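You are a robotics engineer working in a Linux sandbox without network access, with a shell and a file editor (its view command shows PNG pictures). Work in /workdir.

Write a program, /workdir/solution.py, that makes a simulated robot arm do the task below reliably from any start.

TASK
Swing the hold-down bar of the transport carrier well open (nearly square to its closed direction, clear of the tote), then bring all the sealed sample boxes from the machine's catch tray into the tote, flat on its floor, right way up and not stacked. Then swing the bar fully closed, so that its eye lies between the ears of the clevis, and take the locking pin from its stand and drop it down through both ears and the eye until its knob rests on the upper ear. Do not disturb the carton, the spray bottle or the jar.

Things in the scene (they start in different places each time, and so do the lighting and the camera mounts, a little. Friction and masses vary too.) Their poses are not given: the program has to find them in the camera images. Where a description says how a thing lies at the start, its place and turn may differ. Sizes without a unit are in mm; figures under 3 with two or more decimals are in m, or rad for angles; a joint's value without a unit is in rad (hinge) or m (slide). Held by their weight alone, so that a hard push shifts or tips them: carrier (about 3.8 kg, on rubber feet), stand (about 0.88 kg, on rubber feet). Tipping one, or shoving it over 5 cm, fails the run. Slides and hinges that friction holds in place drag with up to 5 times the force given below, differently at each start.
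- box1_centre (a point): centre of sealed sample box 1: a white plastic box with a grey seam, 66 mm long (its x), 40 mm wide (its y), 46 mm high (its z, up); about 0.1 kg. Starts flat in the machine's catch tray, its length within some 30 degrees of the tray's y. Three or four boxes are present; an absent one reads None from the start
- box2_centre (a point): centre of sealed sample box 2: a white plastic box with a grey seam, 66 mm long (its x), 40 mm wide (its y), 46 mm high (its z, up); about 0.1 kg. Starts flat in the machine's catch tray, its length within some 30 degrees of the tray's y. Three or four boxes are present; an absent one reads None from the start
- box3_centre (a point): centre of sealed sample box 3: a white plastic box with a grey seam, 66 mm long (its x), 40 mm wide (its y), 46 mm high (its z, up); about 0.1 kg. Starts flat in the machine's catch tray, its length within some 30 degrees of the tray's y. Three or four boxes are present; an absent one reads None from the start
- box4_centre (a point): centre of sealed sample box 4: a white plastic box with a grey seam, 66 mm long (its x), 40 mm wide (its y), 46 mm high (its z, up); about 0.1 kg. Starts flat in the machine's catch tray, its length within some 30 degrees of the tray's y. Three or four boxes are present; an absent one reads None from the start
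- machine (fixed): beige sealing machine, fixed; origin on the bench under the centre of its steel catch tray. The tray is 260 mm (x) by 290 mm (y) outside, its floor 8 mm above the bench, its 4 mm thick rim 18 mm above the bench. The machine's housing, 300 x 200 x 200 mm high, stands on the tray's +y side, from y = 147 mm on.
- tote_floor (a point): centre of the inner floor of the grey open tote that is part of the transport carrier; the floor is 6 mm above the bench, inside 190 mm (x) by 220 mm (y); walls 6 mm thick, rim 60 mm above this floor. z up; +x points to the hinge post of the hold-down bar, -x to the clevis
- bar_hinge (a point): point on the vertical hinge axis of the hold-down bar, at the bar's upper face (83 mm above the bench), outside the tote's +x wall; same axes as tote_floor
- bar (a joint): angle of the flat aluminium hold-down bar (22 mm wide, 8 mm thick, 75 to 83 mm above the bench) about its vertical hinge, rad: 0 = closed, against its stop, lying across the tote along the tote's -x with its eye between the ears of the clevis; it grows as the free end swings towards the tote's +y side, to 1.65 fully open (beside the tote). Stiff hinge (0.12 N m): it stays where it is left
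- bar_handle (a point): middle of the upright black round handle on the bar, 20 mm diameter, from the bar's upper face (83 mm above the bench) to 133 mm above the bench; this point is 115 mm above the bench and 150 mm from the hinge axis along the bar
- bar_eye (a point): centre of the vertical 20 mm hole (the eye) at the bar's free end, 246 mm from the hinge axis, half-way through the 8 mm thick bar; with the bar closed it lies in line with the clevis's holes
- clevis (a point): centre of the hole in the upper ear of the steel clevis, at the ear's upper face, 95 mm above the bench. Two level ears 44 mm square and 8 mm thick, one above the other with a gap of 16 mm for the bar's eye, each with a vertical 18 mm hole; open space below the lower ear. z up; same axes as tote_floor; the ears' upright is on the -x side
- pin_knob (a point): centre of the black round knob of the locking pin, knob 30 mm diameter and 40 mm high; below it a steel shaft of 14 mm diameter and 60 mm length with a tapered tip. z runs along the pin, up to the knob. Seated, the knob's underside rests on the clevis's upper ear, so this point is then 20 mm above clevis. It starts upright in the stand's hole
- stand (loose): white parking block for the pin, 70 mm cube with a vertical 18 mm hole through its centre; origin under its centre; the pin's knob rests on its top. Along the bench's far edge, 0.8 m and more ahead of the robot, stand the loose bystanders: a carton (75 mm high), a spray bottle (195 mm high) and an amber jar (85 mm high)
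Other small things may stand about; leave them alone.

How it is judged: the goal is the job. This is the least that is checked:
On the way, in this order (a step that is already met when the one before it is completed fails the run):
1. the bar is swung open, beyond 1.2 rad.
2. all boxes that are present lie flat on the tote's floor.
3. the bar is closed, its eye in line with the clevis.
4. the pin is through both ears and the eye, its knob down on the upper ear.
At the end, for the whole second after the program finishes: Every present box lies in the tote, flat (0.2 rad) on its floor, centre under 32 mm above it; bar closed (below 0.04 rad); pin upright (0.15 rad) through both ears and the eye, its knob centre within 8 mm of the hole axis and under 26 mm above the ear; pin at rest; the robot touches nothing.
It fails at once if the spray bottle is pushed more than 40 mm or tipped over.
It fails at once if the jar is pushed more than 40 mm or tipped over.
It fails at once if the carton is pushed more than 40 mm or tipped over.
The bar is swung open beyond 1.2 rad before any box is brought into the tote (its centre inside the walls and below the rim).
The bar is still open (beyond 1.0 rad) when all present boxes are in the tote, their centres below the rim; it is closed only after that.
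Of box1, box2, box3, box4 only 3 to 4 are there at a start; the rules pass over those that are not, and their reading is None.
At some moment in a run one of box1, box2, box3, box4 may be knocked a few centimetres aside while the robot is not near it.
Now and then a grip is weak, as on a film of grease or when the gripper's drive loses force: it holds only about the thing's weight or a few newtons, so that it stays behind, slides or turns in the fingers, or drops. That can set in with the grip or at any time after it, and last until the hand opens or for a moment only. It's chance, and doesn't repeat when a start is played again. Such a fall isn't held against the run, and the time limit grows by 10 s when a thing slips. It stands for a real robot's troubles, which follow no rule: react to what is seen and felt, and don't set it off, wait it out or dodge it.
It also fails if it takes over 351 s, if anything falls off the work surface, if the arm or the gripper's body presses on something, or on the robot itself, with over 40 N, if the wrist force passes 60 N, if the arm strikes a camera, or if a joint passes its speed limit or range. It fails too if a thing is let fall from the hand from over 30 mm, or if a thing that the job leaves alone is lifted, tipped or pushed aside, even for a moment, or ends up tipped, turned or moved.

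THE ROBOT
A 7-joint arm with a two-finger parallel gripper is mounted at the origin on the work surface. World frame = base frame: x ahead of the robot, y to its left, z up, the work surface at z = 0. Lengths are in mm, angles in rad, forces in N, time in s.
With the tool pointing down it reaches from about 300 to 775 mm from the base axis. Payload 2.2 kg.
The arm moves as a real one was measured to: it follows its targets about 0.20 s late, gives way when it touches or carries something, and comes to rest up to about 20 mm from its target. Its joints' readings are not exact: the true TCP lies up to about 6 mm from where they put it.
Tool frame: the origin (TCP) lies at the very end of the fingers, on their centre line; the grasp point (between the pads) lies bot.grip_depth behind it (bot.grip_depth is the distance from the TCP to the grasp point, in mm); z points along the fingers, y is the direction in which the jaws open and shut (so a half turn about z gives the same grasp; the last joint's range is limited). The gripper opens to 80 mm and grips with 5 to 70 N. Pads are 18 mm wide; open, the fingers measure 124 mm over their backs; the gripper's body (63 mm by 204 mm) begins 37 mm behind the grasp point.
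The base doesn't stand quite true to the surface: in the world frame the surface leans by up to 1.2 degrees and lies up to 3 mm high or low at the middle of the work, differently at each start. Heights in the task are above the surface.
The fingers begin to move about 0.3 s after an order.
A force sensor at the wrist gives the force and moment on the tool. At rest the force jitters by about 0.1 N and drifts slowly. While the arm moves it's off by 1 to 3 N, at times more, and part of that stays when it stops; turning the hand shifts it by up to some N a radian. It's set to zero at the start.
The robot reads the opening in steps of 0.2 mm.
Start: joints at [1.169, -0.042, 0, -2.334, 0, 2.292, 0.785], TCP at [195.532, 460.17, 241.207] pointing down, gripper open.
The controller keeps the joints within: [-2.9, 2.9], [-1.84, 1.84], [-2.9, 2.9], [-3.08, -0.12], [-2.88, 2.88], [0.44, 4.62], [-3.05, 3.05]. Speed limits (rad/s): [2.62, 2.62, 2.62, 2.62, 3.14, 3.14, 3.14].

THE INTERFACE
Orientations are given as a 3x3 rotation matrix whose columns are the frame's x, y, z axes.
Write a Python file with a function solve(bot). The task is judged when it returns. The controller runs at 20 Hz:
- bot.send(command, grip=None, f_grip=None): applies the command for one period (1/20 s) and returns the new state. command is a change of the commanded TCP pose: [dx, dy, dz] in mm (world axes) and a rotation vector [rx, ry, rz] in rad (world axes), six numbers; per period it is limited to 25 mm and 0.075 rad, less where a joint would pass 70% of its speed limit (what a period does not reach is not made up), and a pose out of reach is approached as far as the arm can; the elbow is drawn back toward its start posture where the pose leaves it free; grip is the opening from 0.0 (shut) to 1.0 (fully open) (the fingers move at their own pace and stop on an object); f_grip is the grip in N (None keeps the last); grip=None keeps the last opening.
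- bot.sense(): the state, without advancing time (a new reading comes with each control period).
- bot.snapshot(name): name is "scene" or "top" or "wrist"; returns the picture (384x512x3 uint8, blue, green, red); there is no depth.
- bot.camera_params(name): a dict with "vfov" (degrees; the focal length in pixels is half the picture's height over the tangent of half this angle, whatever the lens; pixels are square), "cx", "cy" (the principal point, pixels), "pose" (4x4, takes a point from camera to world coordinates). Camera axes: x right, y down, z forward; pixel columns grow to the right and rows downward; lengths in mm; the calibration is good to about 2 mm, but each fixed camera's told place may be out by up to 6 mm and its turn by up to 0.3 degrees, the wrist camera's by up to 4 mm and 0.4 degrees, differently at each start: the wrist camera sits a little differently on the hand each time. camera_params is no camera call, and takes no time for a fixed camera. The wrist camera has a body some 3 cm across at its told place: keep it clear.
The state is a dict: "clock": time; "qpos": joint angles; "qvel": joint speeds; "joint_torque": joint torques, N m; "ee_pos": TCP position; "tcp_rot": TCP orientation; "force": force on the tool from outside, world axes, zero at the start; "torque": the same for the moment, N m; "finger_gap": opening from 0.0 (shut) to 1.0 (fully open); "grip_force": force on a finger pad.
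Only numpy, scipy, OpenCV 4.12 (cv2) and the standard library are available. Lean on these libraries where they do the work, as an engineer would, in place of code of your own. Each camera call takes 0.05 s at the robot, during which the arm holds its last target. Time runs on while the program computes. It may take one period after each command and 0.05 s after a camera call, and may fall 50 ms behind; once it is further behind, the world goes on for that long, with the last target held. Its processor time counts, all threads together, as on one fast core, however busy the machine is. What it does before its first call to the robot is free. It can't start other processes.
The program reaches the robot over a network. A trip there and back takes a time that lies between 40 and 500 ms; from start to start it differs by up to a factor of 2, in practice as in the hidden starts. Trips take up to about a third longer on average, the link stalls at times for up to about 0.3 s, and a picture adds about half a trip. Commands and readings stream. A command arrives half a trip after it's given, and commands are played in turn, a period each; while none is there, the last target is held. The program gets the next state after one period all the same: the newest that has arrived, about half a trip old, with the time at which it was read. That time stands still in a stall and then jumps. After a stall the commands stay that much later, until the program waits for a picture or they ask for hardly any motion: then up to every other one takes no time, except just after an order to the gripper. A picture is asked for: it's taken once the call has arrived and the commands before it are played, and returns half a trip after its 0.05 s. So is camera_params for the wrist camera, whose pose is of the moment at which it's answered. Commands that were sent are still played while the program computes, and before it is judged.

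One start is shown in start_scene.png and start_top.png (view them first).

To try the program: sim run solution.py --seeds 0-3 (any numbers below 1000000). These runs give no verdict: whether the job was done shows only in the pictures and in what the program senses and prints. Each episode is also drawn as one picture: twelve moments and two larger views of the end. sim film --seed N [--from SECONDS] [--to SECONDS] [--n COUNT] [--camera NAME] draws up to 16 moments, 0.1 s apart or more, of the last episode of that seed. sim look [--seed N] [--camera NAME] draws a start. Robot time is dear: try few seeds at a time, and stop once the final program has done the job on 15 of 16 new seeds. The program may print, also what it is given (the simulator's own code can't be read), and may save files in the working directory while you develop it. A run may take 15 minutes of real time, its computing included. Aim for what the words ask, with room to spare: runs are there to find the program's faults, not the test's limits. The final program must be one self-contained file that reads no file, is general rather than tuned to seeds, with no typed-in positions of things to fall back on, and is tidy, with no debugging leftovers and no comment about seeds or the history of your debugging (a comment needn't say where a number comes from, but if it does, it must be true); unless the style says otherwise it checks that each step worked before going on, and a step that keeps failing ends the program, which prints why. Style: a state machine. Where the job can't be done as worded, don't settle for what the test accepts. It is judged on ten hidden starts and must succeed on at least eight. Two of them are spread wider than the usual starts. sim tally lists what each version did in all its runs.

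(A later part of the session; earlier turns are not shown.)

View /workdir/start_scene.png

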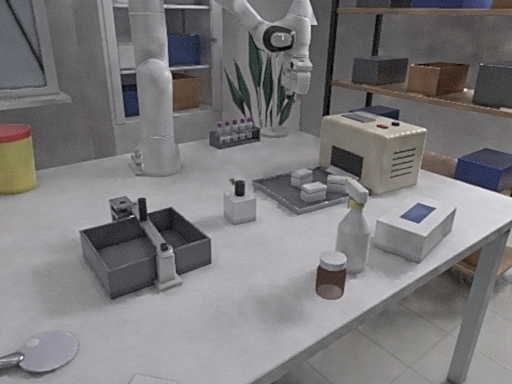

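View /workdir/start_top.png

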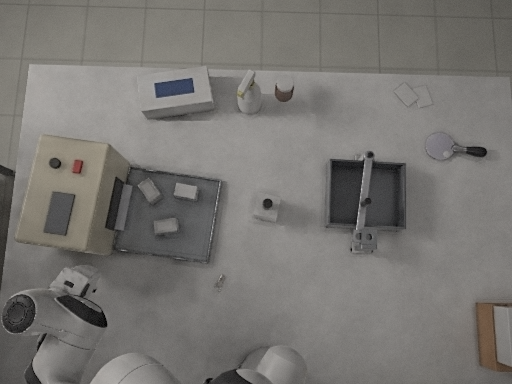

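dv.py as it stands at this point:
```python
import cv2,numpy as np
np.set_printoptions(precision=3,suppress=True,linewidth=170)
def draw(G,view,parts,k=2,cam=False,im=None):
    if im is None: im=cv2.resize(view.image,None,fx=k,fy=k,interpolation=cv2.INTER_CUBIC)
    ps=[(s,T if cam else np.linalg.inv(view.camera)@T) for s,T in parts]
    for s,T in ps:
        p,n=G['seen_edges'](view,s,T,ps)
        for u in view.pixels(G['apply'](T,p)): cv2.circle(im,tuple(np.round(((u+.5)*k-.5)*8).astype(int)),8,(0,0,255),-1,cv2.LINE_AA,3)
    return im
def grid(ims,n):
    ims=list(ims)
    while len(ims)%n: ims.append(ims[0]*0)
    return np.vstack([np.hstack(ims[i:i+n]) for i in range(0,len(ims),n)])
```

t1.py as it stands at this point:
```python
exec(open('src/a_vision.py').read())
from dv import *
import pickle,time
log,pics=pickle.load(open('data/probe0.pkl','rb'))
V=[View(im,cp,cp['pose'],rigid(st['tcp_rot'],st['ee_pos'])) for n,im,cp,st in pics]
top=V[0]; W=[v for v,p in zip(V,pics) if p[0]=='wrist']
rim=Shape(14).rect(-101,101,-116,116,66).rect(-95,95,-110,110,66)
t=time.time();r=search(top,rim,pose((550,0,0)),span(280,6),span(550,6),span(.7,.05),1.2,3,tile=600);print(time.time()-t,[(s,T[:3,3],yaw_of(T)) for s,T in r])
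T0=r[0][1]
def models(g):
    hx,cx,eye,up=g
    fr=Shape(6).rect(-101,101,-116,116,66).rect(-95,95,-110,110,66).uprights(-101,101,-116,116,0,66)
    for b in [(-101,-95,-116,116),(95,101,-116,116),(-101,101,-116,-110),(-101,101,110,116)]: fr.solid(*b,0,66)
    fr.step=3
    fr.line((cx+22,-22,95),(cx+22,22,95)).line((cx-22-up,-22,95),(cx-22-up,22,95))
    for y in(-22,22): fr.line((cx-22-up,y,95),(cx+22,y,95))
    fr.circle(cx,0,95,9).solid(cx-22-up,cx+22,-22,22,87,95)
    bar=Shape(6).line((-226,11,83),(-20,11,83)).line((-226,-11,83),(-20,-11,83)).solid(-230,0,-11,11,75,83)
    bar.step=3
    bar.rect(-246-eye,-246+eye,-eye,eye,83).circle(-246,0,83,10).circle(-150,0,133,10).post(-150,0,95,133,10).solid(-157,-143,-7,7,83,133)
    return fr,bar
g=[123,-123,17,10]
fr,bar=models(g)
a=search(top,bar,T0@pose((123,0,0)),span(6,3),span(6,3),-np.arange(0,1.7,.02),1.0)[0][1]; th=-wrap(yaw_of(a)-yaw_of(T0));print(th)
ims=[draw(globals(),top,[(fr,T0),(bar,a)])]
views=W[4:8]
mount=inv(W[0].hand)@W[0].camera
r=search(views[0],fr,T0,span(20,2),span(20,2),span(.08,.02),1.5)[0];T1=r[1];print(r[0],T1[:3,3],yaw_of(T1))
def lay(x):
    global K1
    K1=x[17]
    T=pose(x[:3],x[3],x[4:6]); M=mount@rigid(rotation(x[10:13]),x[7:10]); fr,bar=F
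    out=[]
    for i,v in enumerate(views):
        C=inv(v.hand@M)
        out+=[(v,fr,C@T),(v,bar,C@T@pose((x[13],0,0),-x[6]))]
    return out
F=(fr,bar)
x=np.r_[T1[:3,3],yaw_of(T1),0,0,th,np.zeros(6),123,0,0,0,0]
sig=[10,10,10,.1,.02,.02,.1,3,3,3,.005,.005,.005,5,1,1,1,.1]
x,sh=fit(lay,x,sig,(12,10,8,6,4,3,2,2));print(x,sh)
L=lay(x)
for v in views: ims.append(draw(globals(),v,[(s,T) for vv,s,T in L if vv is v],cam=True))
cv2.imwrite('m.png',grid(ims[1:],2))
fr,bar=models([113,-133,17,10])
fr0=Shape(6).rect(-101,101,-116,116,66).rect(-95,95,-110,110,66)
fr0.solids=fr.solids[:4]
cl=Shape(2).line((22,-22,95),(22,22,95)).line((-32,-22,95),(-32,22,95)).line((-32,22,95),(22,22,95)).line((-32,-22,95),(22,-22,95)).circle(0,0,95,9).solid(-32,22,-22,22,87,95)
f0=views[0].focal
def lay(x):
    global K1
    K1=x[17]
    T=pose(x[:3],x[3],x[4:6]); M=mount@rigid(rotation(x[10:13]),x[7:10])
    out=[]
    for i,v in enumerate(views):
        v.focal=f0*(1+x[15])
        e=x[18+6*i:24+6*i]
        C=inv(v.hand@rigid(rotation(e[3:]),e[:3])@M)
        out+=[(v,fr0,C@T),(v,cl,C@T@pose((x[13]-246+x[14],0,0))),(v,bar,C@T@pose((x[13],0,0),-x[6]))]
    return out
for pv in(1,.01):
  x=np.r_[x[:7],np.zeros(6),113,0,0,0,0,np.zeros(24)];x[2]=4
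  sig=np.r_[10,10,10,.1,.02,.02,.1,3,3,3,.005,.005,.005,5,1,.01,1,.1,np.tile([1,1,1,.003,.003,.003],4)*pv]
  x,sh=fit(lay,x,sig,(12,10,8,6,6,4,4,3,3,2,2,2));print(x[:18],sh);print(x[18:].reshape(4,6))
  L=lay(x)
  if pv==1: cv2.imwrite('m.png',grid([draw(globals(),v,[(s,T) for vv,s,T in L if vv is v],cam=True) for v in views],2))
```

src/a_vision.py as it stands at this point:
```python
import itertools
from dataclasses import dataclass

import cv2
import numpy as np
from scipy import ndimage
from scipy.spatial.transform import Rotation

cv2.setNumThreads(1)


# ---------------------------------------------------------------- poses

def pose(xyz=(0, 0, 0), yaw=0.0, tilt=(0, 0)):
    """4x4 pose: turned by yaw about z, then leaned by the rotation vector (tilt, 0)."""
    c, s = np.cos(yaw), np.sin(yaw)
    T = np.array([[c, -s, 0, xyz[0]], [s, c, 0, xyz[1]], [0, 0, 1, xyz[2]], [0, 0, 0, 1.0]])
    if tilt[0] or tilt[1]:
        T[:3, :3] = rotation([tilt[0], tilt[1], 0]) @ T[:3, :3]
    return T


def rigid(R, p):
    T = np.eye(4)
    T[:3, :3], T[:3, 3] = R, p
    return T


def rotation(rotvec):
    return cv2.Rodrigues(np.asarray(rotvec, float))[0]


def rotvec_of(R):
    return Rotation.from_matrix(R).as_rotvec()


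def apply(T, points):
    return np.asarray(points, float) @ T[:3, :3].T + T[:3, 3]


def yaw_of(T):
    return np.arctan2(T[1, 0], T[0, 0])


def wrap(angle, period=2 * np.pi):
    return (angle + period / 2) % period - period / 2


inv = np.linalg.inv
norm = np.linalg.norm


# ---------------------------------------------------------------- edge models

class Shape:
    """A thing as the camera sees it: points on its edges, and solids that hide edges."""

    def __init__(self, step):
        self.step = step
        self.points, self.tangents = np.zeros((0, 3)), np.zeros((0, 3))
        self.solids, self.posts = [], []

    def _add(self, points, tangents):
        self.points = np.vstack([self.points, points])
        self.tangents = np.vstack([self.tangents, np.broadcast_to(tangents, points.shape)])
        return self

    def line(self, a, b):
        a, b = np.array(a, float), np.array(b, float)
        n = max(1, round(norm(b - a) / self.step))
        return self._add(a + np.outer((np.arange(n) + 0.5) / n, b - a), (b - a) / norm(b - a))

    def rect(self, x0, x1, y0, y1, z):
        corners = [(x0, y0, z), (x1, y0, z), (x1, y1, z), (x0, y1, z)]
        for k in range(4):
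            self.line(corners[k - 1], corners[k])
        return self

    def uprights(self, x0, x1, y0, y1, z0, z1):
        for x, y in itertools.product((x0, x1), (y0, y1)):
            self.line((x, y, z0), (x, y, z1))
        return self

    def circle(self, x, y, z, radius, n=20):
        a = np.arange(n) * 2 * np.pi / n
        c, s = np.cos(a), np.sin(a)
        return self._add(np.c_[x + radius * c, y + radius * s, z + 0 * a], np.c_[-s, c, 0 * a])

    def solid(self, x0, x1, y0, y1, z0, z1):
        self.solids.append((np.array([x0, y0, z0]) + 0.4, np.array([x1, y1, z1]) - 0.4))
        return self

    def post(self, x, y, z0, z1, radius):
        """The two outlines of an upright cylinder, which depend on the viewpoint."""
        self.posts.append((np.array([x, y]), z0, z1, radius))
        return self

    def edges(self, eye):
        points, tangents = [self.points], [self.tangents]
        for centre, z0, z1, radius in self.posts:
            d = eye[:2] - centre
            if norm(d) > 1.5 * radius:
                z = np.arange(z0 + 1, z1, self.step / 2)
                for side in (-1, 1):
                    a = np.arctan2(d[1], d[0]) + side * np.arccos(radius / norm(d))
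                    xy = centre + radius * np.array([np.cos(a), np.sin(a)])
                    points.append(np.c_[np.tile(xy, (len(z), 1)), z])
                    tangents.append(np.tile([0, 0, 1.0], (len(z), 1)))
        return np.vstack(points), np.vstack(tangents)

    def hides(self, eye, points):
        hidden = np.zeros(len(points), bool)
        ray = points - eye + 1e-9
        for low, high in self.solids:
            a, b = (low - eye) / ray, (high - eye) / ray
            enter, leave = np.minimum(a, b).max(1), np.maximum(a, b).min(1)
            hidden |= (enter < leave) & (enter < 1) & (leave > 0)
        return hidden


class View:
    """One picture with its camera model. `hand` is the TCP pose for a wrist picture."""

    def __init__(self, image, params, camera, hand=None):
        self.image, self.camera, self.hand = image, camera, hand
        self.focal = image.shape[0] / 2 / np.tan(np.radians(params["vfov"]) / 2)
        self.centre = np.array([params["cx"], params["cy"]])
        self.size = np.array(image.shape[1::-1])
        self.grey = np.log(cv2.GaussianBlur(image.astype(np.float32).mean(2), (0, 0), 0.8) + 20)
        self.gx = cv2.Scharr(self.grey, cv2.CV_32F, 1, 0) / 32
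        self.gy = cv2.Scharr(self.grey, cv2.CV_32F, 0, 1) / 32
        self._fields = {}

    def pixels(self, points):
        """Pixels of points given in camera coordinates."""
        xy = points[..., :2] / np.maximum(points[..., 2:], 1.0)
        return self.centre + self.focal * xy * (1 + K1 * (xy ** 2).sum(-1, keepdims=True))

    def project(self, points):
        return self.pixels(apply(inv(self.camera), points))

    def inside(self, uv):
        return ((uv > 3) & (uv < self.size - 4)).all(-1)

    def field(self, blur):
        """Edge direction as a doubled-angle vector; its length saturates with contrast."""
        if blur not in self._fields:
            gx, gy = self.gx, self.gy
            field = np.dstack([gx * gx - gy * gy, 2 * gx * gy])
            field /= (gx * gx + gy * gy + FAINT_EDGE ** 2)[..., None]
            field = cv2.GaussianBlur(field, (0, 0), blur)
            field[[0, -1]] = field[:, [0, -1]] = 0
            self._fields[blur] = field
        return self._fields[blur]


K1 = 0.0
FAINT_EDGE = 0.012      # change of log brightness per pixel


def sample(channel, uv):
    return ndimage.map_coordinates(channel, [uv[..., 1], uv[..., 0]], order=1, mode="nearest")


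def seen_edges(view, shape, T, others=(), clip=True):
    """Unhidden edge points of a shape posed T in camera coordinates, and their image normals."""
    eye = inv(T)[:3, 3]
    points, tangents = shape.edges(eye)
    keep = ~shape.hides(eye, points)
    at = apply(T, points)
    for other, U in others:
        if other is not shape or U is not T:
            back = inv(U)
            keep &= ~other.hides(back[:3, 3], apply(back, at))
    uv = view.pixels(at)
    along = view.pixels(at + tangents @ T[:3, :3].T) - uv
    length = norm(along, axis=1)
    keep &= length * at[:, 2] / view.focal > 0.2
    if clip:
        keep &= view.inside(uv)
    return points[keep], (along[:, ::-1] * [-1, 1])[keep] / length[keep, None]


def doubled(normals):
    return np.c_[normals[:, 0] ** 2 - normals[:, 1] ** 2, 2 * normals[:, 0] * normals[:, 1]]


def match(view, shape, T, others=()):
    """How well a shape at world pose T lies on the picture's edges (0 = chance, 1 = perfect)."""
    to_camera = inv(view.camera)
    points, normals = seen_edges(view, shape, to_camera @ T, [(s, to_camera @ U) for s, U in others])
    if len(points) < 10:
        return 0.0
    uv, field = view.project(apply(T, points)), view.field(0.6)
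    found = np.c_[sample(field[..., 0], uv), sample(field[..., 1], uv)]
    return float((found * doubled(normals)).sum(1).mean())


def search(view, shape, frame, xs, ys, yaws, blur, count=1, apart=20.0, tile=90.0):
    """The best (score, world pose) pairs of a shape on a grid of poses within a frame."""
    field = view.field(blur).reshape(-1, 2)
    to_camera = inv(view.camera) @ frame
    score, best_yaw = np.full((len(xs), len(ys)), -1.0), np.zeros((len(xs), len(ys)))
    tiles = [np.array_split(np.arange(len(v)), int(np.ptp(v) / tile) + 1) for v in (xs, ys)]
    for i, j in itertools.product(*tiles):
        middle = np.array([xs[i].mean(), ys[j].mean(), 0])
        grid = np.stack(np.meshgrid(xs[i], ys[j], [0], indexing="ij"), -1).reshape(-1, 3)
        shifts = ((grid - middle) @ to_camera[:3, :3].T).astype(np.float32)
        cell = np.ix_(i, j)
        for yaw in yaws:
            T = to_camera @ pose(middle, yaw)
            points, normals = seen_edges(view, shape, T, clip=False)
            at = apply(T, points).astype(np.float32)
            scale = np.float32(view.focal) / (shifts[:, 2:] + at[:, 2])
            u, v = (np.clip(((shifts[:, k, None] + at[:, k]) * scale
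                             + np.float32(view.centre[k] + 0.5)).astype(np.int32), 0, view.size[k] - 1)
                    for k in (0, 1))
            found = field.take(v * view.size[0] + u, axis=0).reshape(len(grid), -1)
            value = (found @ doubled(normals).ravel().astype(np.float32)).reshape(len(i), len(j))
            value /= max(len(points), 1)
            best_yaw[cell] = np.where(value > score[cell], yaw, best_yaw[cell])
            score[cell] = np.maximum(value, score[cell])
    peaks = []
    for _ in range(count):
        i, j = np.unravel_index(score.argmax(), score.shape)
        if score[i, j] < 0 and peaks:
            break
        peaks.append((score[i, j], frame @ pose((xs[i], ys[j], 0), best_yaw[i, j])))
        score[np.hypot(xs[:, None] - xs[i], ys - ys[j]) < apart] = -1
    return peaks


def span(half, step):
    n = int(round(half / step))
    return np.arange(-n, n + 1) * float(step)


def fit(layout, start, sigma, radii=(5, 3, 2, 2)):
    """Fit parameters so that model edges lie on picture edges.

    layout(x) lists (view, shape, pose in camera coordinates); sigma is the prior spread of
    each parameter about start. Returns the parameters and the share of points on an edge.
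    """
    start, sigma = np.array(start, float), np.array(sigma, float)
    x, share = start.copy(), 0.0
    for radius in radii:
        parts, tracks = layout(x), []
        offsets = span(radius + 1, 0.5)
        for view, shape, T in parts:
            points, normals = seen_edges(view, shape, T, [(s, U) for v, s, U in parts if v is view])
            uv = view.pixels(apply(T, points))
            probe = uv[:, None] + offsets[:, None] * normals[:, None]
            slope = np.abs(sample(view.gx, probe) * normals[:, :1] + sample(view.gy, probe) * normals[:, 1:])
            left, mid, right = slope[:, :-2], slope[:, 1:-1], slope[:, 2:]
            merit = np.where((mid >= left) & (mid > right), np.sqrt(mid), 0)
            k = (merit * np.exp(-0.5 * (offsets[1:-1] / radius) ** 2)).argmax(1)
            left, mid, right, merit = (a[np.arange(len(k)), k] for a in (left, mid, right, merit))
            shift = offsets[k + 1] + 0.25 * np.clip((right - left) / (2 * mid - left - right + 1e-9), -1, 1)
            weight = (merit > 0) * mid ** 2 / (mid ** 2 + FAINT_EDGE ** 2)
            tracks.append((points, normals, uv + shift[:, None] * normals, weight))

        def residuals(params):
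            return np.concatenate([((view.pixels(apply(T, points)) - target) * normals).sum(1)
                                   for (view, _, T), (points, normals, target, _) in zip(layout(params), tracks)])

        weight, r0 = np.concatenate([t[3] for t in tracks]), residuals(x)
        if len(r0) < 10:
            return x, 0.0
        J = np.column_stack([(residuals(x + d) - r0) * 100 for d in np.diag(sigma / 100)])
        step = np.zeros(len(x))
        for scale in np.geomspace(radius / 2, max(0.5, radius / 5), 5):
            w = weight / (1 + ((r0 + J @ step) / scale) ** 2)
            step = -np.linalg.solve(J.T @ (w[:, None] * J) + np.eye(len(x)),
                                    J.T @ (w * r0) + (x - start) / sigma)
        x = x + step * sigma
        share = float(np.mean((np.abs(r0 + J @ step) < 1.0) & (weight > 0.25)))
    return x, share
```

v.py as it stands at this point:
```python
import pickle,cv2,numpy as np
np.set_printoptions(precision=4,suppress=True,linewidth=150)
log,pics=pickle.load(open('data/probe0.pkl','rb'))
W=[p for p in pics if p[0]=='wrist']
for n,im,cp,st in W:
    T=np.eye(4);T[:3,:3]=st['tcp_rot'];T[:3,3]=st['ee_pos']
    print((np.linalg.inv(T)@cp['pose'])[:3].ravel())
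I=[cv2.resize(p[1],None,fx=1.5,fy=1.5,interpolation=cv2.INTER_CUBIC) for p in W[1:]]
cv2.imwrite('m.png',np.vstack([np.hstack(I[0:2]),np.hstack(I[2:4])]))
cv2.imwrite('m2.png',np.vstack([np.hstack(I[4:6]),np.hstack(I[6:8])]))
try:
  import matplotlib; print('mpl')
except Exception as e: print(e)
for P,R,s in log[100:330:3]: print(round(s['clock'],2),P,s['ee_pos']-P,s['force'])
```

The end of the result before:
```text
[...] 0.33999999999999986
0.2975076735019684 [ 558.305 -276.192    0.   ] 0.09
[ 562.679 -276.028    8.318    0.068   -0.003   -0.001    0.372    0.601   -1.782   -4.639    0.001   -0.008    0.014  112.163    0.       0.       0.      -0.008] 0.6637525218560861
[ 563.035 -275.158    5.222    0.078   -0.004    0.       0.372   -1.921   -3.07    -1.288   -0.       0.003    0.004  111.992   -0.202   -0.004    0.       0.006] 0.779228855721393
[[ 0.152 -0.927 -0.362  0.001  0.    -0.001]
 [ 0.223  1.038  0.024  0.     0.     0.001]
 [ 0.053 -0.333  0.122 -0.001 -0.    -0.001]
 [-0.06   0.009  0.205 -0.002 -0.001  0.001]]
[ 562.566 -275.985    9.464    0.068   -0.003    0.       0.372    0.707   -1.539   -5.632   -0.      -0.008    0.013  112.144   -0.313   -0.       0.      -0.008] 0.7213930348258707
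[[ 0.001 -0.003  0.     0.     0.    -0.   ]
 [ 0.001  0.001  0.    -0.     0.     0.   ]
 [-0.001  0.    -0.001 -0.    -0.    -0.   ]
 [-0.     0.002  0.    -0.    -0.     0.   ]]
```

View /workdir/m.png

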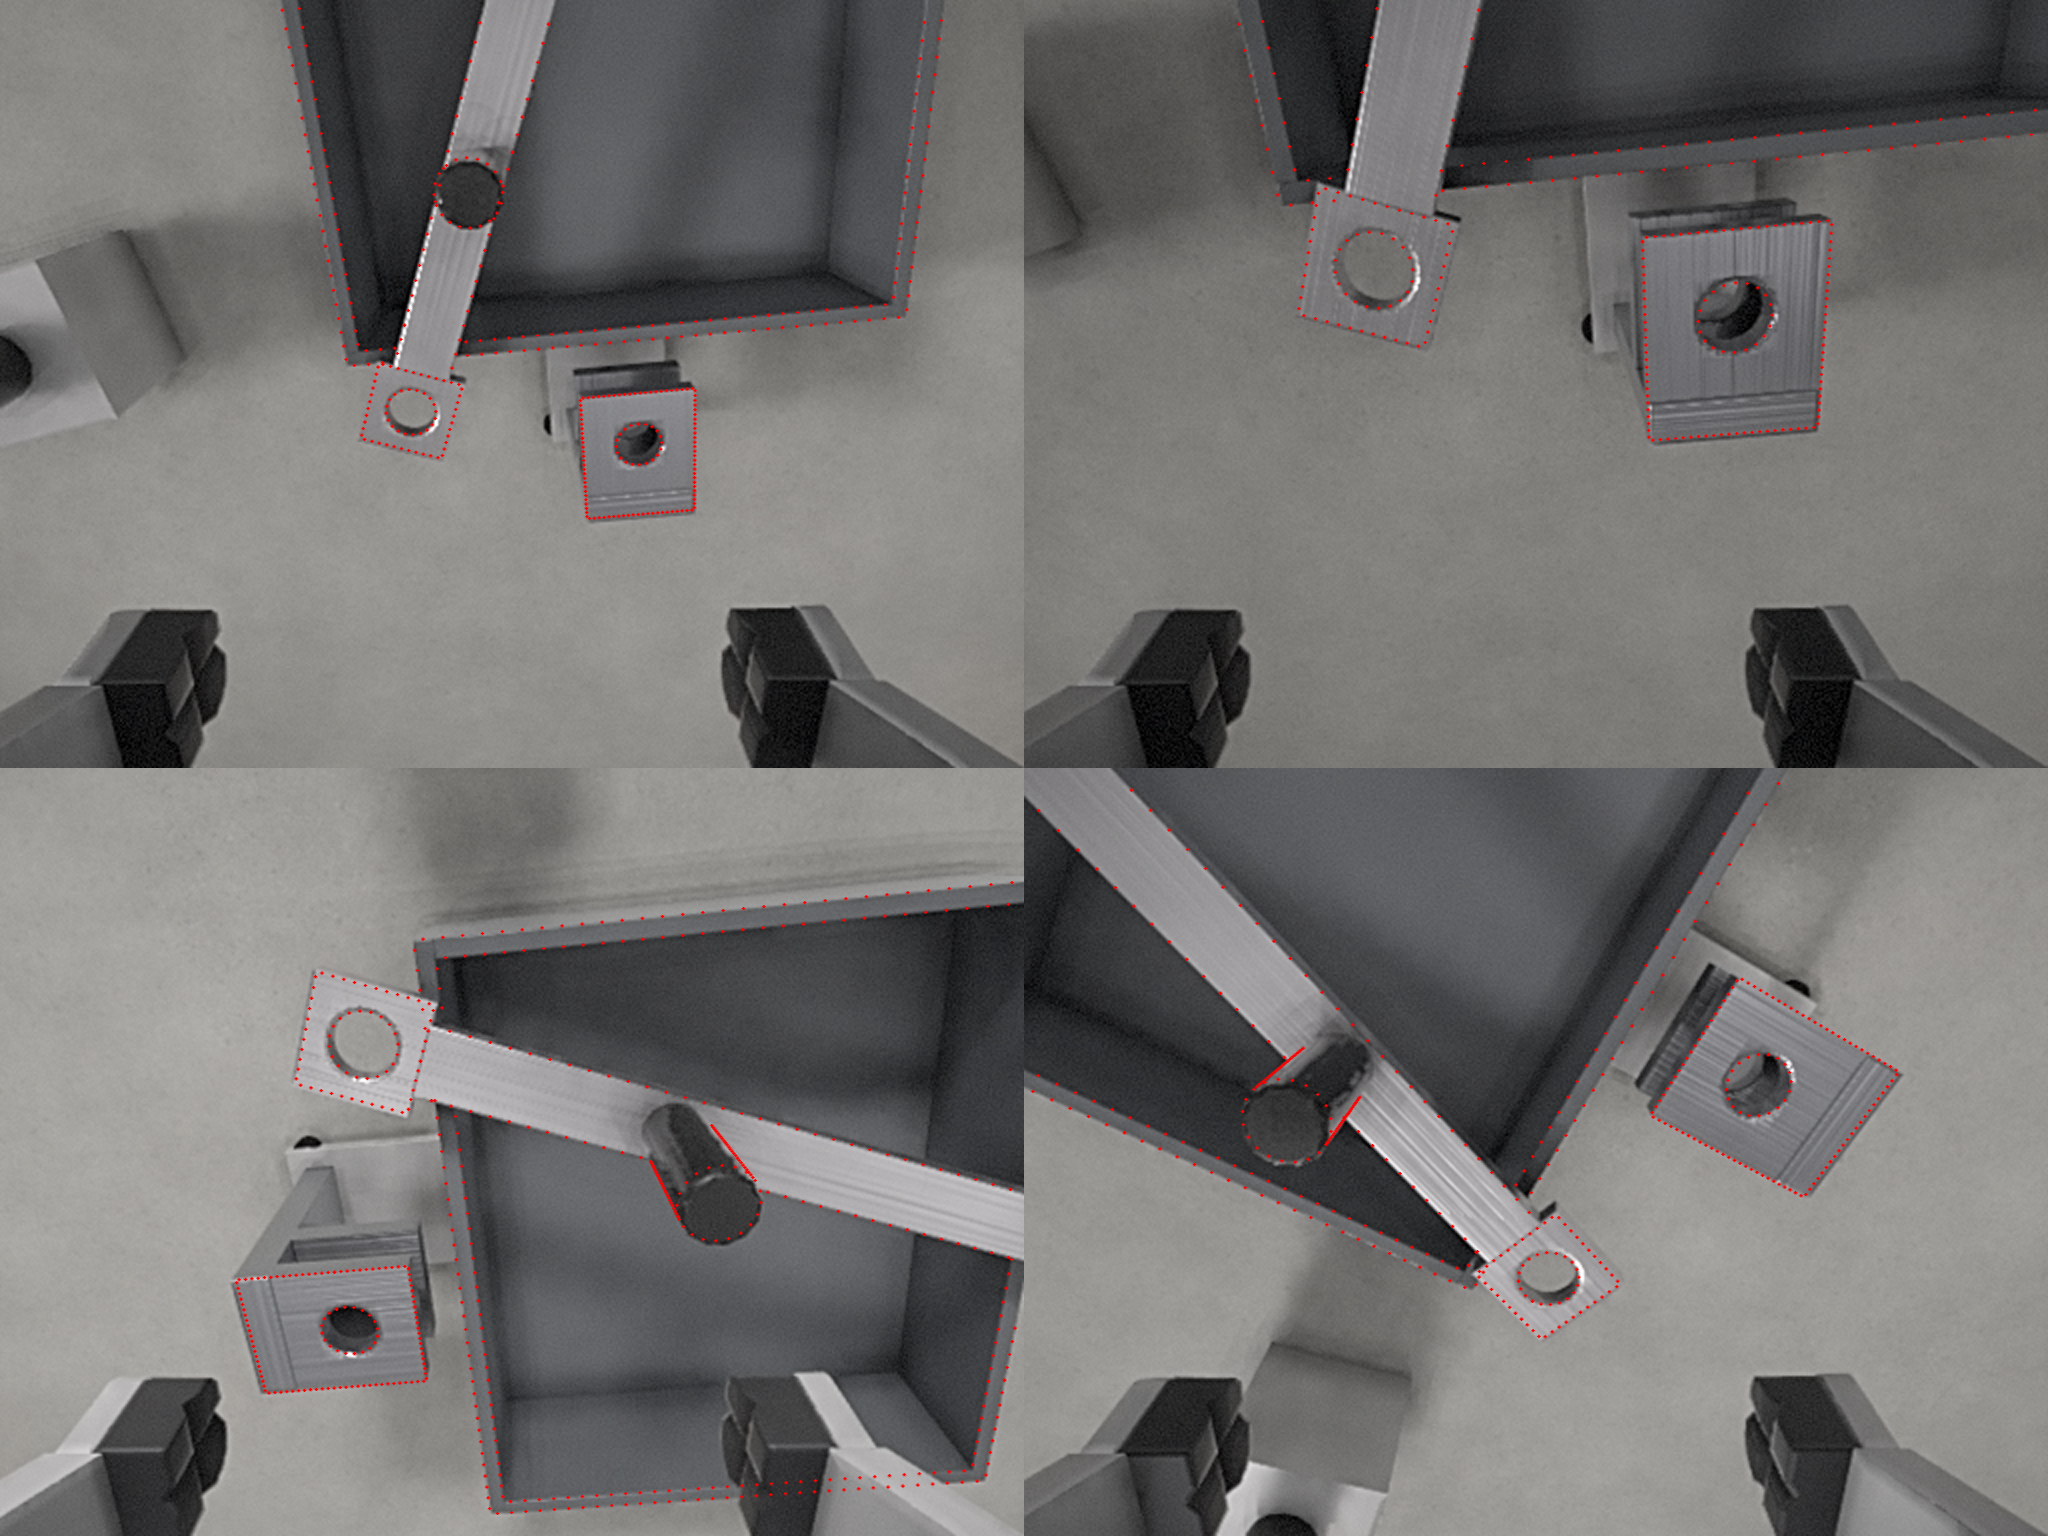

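```bash
cd /workdir; python3 - <<'E'
s=open('src/a_vision.py').read()
s=s.replace('''        self.grey = np.log(cv2.GaussianBlur(image.astype(np.float32).mean(2), (0, 0), 0.8) + 20)
        self.gx = cv2.Scharr(self.grey, cv2.CV_32F, 1, 0) / 32
        self.gy = cv2.Scharr(self.grey, cv2.CV_32F, 0, 1) / 32
''','''        self.grey = cv2.GaussianBlur(image.astype(np.float32).mean(2), (0, 0), 0.8)
        level = 32 * (cv2.blur(self.grey, (21, 21)) + 20)
        self.gx = cv2.Scharr(self.grey, cv2.CV_32F, 1, 0) / level
        self.gy = cv2.Scharr(self.grey, cv2.CV_32F, 0, 1) / level
''').replace('''        xy = points[..., :2] / np.maximum(points[..., 2:], 1.0)
        return self.centre + self.focal * xy * (1 + K1 * (xy ** 2).sum(-1, keepdims=True))
''','''        return self.centre + self.focal * points[..., :2] / np.maximum(points[..., 2:], 1.0)
''').replace("K1 = 0.0\n","").replace("change of log brightness per pixel","relative change of brightness per pixel")
open('src/a_vision.py','w').write(s)
E
cat > t2.py <<'E'
exec(open('src/a_vision.py').read())
from dv import *
import pickle,time
log,pics=pickle.load(open('data/probe0.pkl','rb'))
V=[View(im,cp,cp['pose'],rigid(st['tcp_rot'],st['ee_pos'])) for n,im,cp,st in pics]
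gaps=[p[3]['finger_gap']*80 for p in pics if p[0]=='wrist'];print(gaps)
top=V[0]; W=[v for v,p in zip(V,pics) if p[0]=='wrist']
mount=inv(W[0].hand)@W[0].camera
M=mount@rigid(rotation([0,.003,.004]),[-1.9,-3.07,-1.3])
v=W[6]
def bp(u,w,x):
    d=M[:3,:3]@np.r_[(np.array([u,w])-v.centre)/v.focal,1]; return M[:3,3]+d*(x-M[0,3])/d[0]
for n,(a,b) in dict(Ltip=(30+255/6,290+92/6),Lnear=(30+100/6,290+312/6),Lin=(30+458/6,290+92/6),Lout=(30+160/6,290+90/6),Rtip=(340+(1062-720)/6,290+82/6),Rnear=(340+(1195-720)/6,290+298/6),Rin=(340+(872-720)/6,290+88/6),Rout=(340+(1160-720)/6,290+74/6)).items(): print(n,bp(a-.5,b-.5,8.75))
fr=Shape(6).rect(-101,101,-116,116,66).rect(-95,95,-110,110,66)
for b in [(-101,-95,-116,116),(95,101,-116,116),(-101,101,-116,-110),(-101,101,110,116)]: fr.solid(*b,0,66)
cl=Shape(2).rect(-166,-112,-22,22,95).circle(-134,0,95,9).solid(-166,-112,-22,22,87,95)
bar=Shape(6).line((-226,11,83),(-20,11,83)).line((-226,-11,83),(-20,-11,83)).solid(-230,0,-11,11,75,83)
bar.step=3;bar.rect(-263,-229,-17,17,83).circle(-246,0,83,10).circle(-150,0,133,10).post(-150,0,95,133,10).solid(-157,-143,-7,7,83,133)
tip=[Shape(.5).line((8.75,s*2,0),(8.75,s*7,0)) for s in(-1,1)]
side=Shape(1).line((8.75,0,-2),(8.75,0,-16))
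views=W[4:8]
def lay(x):
    T=pose(x[:3],x[3],x[4:6]); M=mount@rigid(rotation(x[10:13]),x[7:10])
    out=[]
    for i,v in enumerate(views):
        e=x[16+6*i:22+6*i]
        C=inv(v.hand@rigid(rotation(e[3:]),e[:3])@M)
        out+=[(v,fr,C@T),(v,cl,C@T),(v,bar,C@T@pose((112,0,0),-x[6]))]
    for i in(1,2,7,8):
        for s,t in zip((-1,1),tip):
            out+=[(W[i],t,inv(M)@pose((x[15],s*gaps[i]/2,0))),(W[i],side,inv(M)@pose((x[15],s*(gaps[i]/2+x[13]),0),0,(s*x[14],0)))]
    return out
x=np.r_[563,-275.2,5.2,.078,0,0,.372,-1.9,-3,-1.3,0,.003,.004,8,0,0,np.zeros(24)]
sig=np.r_[10,10,10,.1,.02,.02,.1,3,3,3,.005,.005,.005,3,.2,.01,np.tile([1,1,1,.002,.002,.002],4)]
x,sh=fit(lay,x,sig,(6,6,4,4,3,3,2,2,2));print(x[:16],sh);print(x[16:].reshape(4,6))
L=lay(x);M=mount@rigid(rotation(x[10:13]),x[7:10]);print(M)
ims=[draw(globals(),W[i],[(s,T) for vv,s,T in L if vv is W[i]],cam=True,k=4)[1100:] for i in(2,8)]
for w in W: w.camera=w.hand@M
# tray & boxes
tray=Shape(14).line((-128,-143,18),(128,-143,18)).line((-128,-143,18),(-128,143,18)).line((128,-143,18),(128,143,18)).rect(-150,150,147,347,200)
t=time.time();r=search(top,tray,pose((520,0,0)),span(240,6),span(480,6),span(.8,.04),1.2,3,tile=600);print(time.time()-t,[(s,T[:3,3],yaw_of(T)) for s,T in r])
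Tr=r[0][1]
box=Shape(6).rect(-33,33,-20,20,23).rect(-33,33,-20,20,11).rect(-33,33,-20,20,-23).uprights(-33,33,-20,20,-23,23).solid(-33,33,-20,20,-23,23)
t=time.time();r=search(W[1],box,Tr@pose((0,0,34)),span(110,3),span(125,3),np.arange(0,np.pi,.1),1.5,7,35);print(time.time()-t)
B=[]
for s,T in r:
    x,sh=fit(lambda x:[(W[1],box,inv(W[1].camera)@T@pose(x[:3],x[3]))],np.zeros(4),[5,5,5,.1]);T=T@pose(x[:3],x[3]);print(s,x,sh,match(W[1],box,T),apply(inv(Tr),T[:3,3]));B.append((box,T))
ims.append(np.hstack([draw(globals(),W[1],B[:4]+[(tray,Tr)]),draw(globals(),W[2],B[:3])]))
ims.append(np.hstack([draw(globals(),top,[(tray,Tr)]),draw(globals(),V[1],[(tray,Tr)])]))
cv2.imwrite('m.png',np.vstack(ims))
E
python3 t2.py
```

View /workdir/m.png

```text
[80.06459627329193, 80.06459627329193, 80.06459627329193, 80.06459627329193, 80.06459627329193, 80.06459627329193, 80.06459627329193, 80.06459627329193, 27.910559006211177]
Ltip [  8.75  -49.14   -4.934]
Lnear [  8.75  -49.18  -19.349]
Lin [  8.75  -38.893  -5.006]
Lout [  8.75  -54.015  -4.749]
Rtip [ 8.75  49.057 -4.879]
Rnear [  8.75   49.526 -19.183]
Rin [ 8.75  39.342 -5.261]
Rout [ 8.75  54.252 -4.308]
[ 563.183 -274.917    0.647    0.079   -0.005   -0.002    0.372   -2.266   -5.221    2.906   -0.002    0.003    0.003    9.404    0.002    0.   ] 0.8022222222222222
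[[ 0.118 -0.964 -0.332  0.001  0.001 -0.001]
 [ 0.316  1.217 -0.011  0.    -0.     0.001]
 [ 0.097 -0.034  0.006 -0.001 -0.    -0.   ]
 [-0.347  0.246  0.265 -0.001 -0.001  0.001]]
[[ -0.002  -0.932  -0.364  81.441]
 [  1.     -0.003   0.002   5.188]
 [ -0.003  -0.364   0.932 -87.704]
 [  0.      0.      0.      1.   ]]
1.201233148574829 [(np.float64(0.525757372379303), array([442., 360.,   0.]), np.float64(0.2)), (np.float64(0.44519299268722534), array([448., 336.,   0.]), np.float64(0.2)), (np.float64(0.36602485179901123), array([460., 372.,   0.]), np.float64(0.23999999999999996))]
0.27323198318481445
0.5814347267150879 [ 2.264 -0.38  -5.013  0.032] 0.7045454545454546 0.7327047173698414 [ 31.975 -45.946  28.987]
0.5725695490837097 [ 4.469  1.698 -5.91  -0.059] 0.8333333333333334 0.7506062644202897 [-63.404 -23.643  28.09 ]
0.5152396559715271 [ 0.998 -2.834 -5.149  0.035] 0.7093023255813954 0.6699813954986633 [32.412 44.947 28.851]
0.41773873567581177 [-1.513 -2.498  0.345  0.009] 0.6818181818181818 0.20053513028852557 [  13.487 -119.498   34.345]
0.39411163330078125 [-0.69   0.168 -1.614 -0.019] 0.5 0.24821955876234658 [ -65.317 -123.196   32.386]
0.37796202301979065 [-0.415 -2.928 -0.334  0.012] 0.49056603773584906 0.184367805295996 [ -24.415 -119.928   33.666]
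0.2945094108581543 [-0.348 -0.907  1.75   0.03 ] 0.42857142857142855 0.14297845947312565 [-23.031  -5.939  35.75 ]
```

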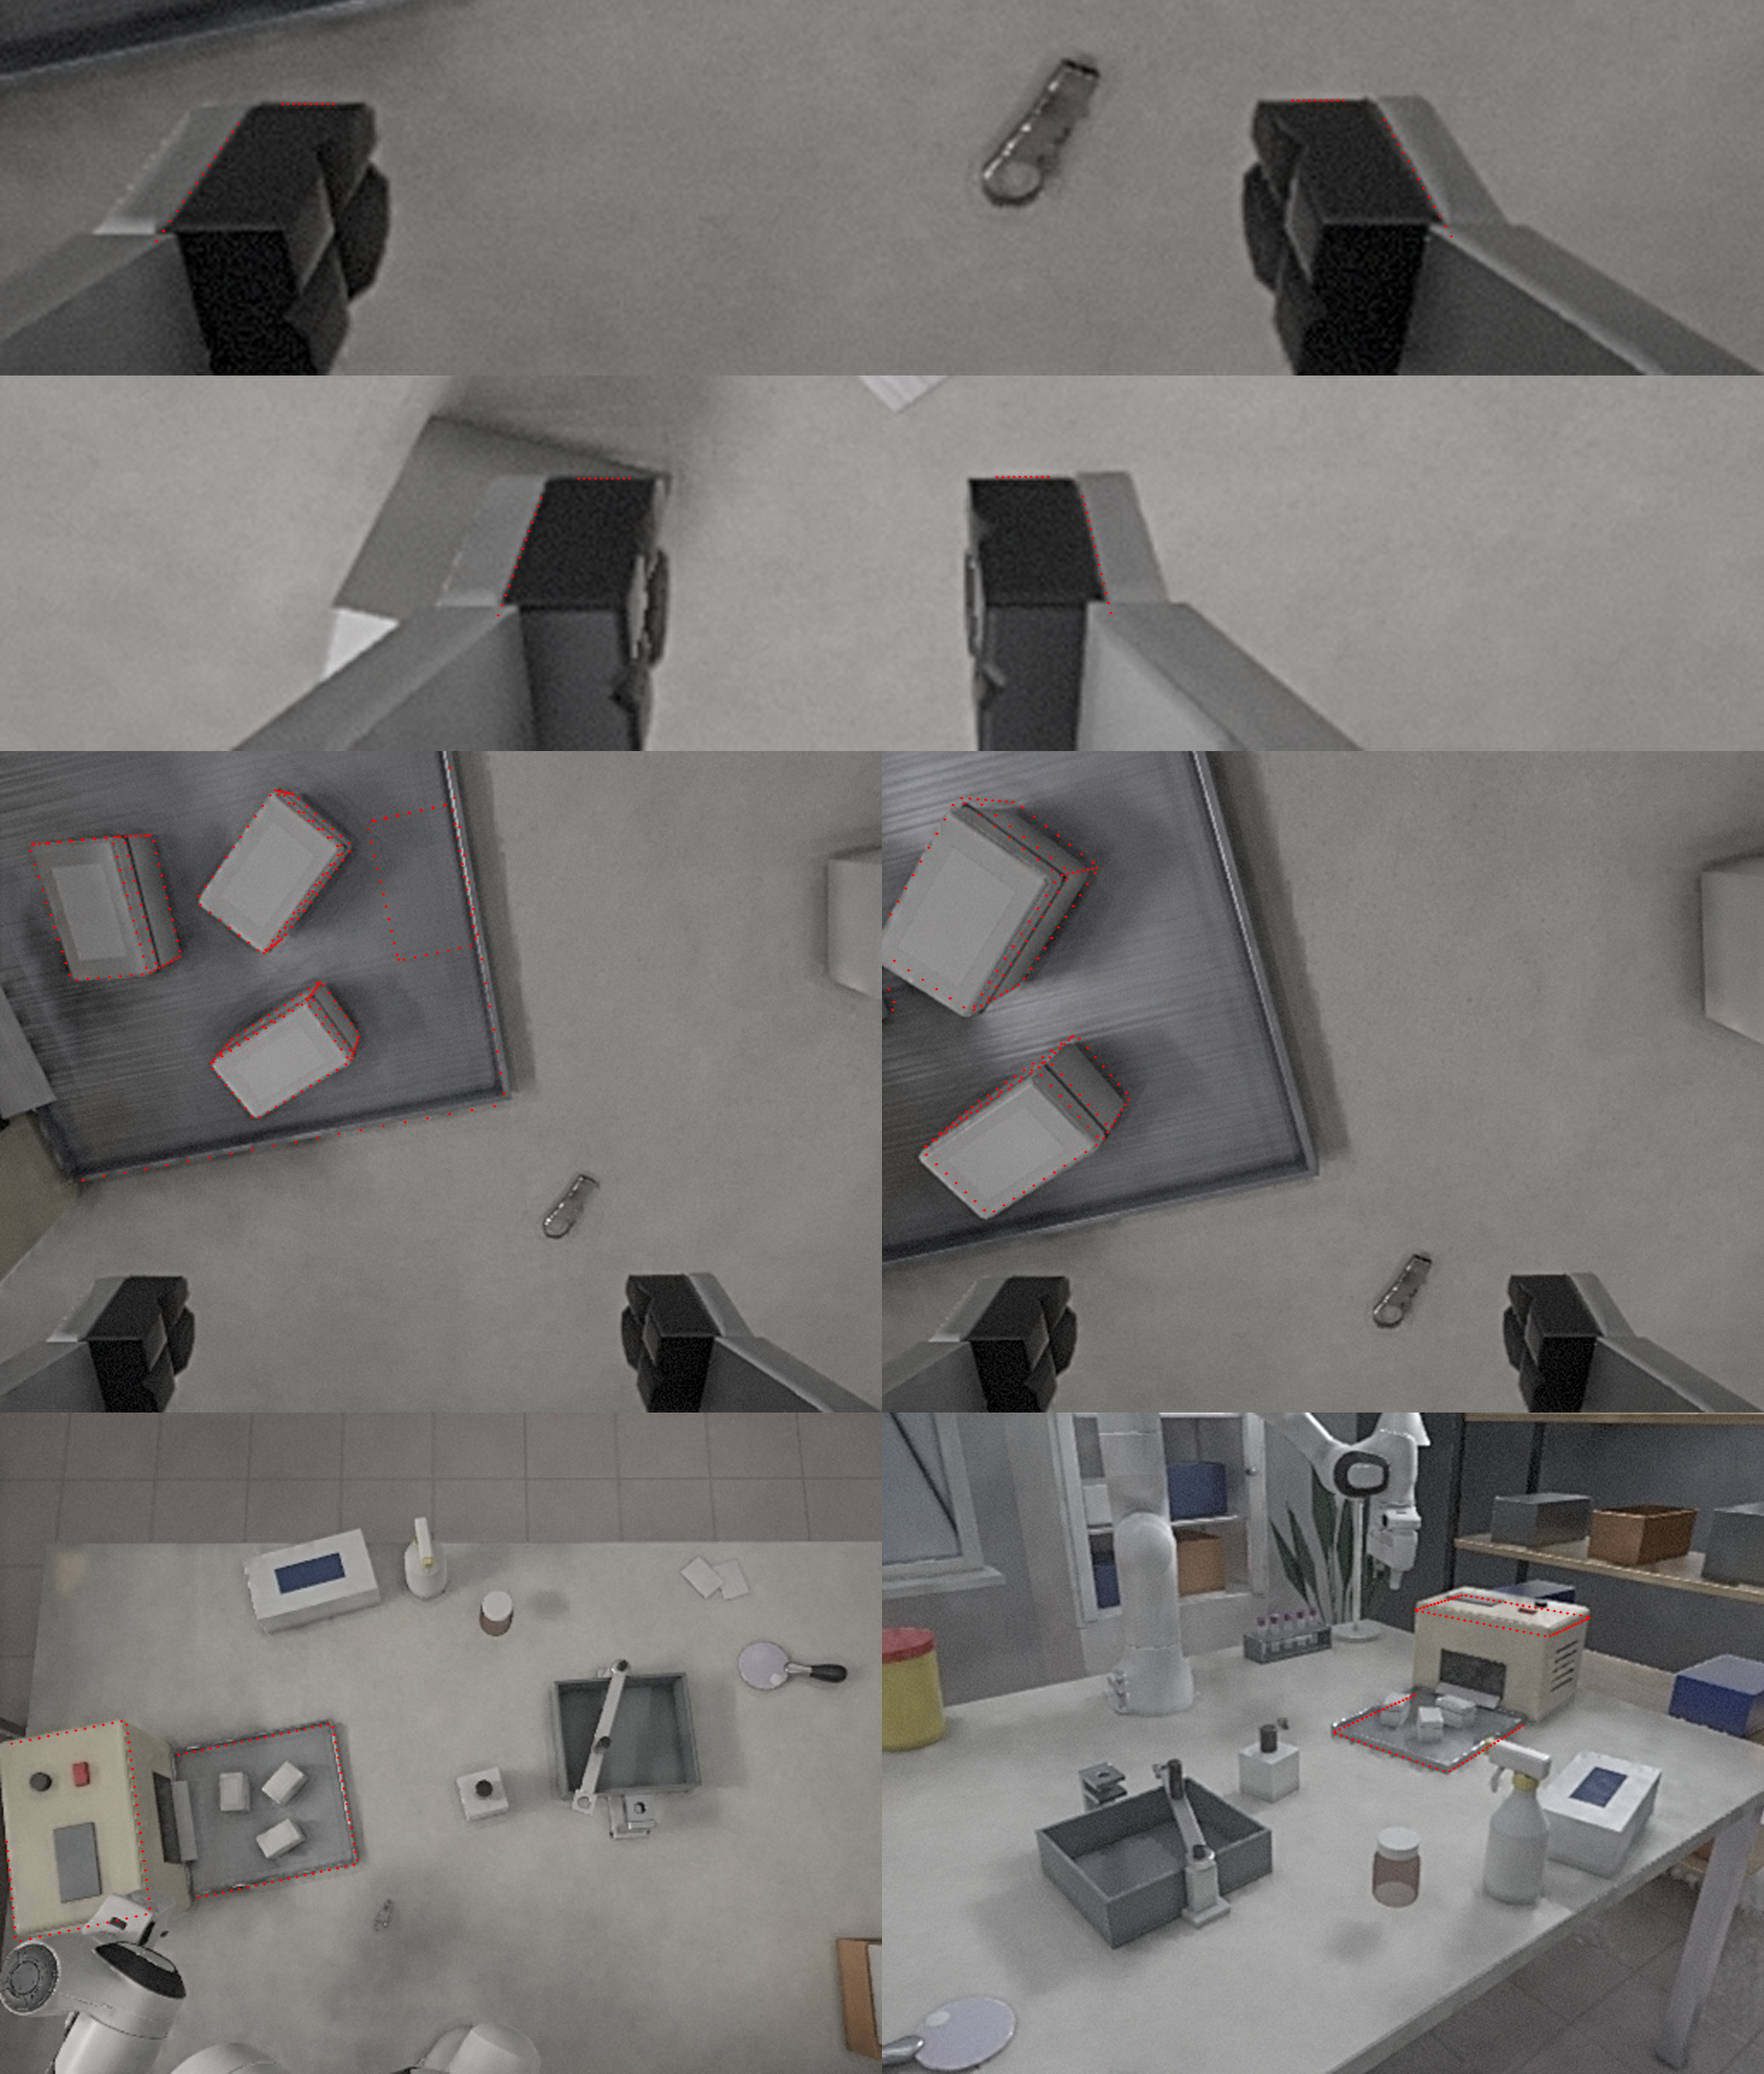

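```bash
cd /workdir; cat >> t2.py <<'E'
print('----')
top_=Shape(4).rect(-33,33,-20,20,23).rect(-33,33,-20,20,-23).solid(-33,33,-20,20,-23,23)
ims=[]
for _,T in B[:3]:
    def lay(x): return [(v,top_,inv(v.camera)@T@pose(x[:3]+i*x[4:7],x[3])) for i,v in enumerate(W[1:3])]
    x,sh=fit(lay,np.zeros(7),[5,5,5,.1,.7,.7,.7],(6,5,4,3,2,2));T=T@pose(x[:3],x[3]);print(x,sh,T[:3,3])
    v=W[2] if len(ims)<2 else W[1]; U=T@pose(x[4:7]*(v is W[2]))
    e=apply(inv(U),v.camera[:3,3]); a=span(45,.125)
    row=[]
    for P in [np.stack(np.meshgrid(a,a,[23]),-1)[:,:,0], np.stack(np.meshgrid(a,[20*np.sign(e[1])],-a,indexing='ij'),-1)[:,0].transpose(1,0,2), np.stack(np.meshgrid([33*np.sign(e[0])],a,-a,indexing='ij'),-1)[0].transpose(1,0,2)]:
        uv=v.project(apply(U,P)).astype(np.float32); im=cv2.remap(v.image,uv[...,0],uv[...,1],cv2.INTER_CUBIC)
        for k in range(0,721,40): cv2.line(im,(0,k),(30 if k!=360 else 60,k),(0,0,255));cv2.line(im,(k,0),(k,30 if k!=360 else 60),(0,0,255))
        row.append(im)
    ims.append(np.hstack(row))
cv2.imwrite('m.png',cv2.resize(np.vstack(ims),None,fx=.7,fy=.7))
def ray(v,u,w):
    d=v.camera[:3,:3]@np.r_[(np.array([u,w])-v.centre)/v.focal,1];return v.camera[:3,3],d/norm(d)
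def tri(*R):
    A=sum(np.eye(3)-np.outer(d,d) for o,d in R);b=sum((np.eye(3)-np.outer(d,d))@o for o,d in R);return apply(inv(Tr),np.linalg.solve(A,b))
print('chute',tri(ray(W[1],31.5,202),ray(V[1],250+290/4,90+(860-564)/4)))
print('chute',tri(ray(top,(187-0)/1.7227,(1779-1413)/1.7227),ray(V[1],250+422/4,90+(892-564)/4)))
print('chute',tri(ray(top,(170)/1.7227,(1783-1413)/1.7227),ray(V[1],250+436/4,90+(865-564)/4)))
E
python3 t2.py | sed -n '/----/,$p'
```

View /workdir/m.png

```text
----
[ 1.338 -0.759 -3.898  0.012 -0.117 -1.211  0.126] 0.6907894736842105 [481.946 322.77   25.089]
[ 0.121 -0.355  1.776 -0.01   1.695  0.984  1.008] 0.8076923076923077 [384.79  324.525  29.866]
[ 0.268 -0.096  1.641  0.022  0.003 -0.14   0.1  ] 0.7638888888888888 [464.561 410.561  30.492]
chute [-61.507 117.836  37.508]
chute [ 74.832 117.524  43.042]
chute [ 71.277 142.61   59.397]
```

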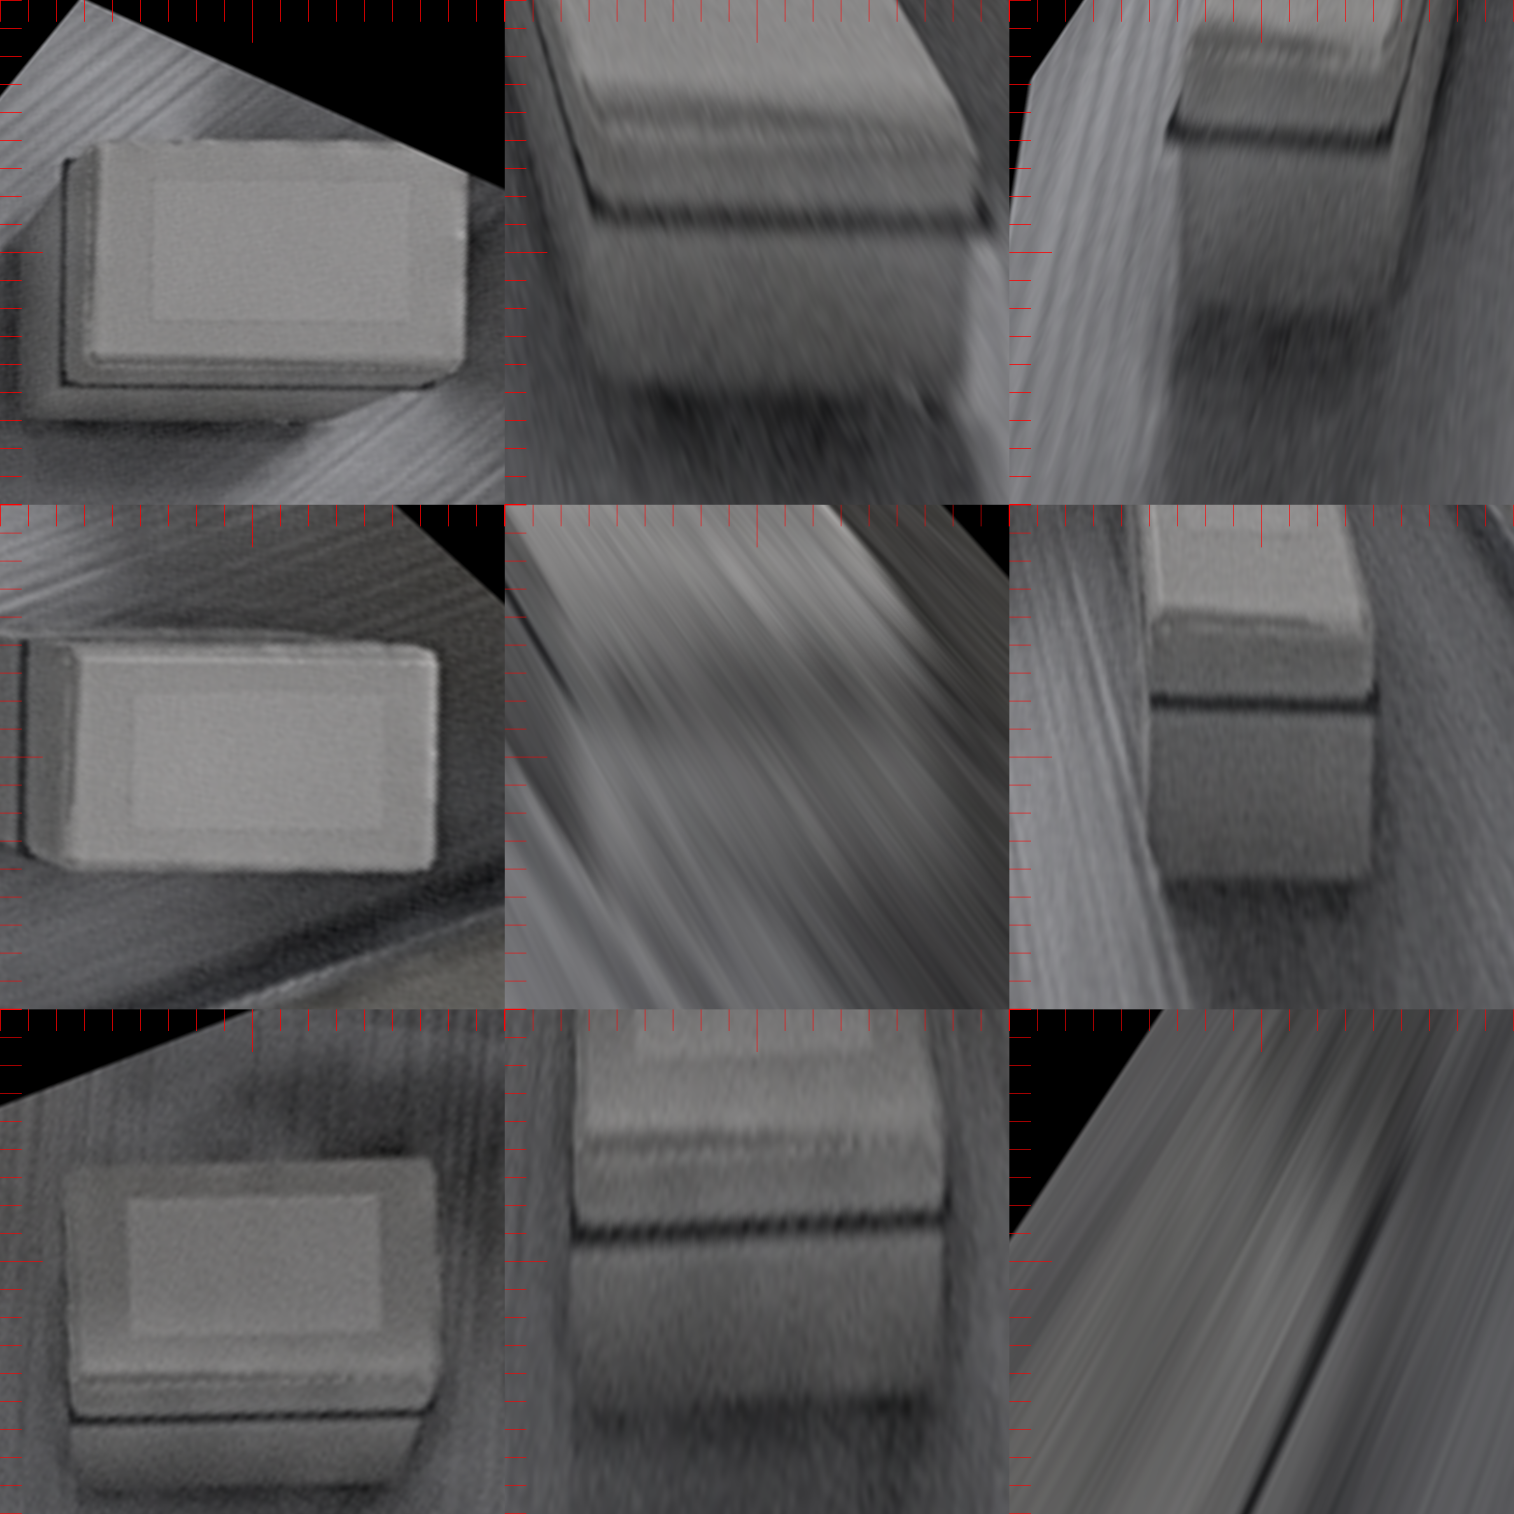

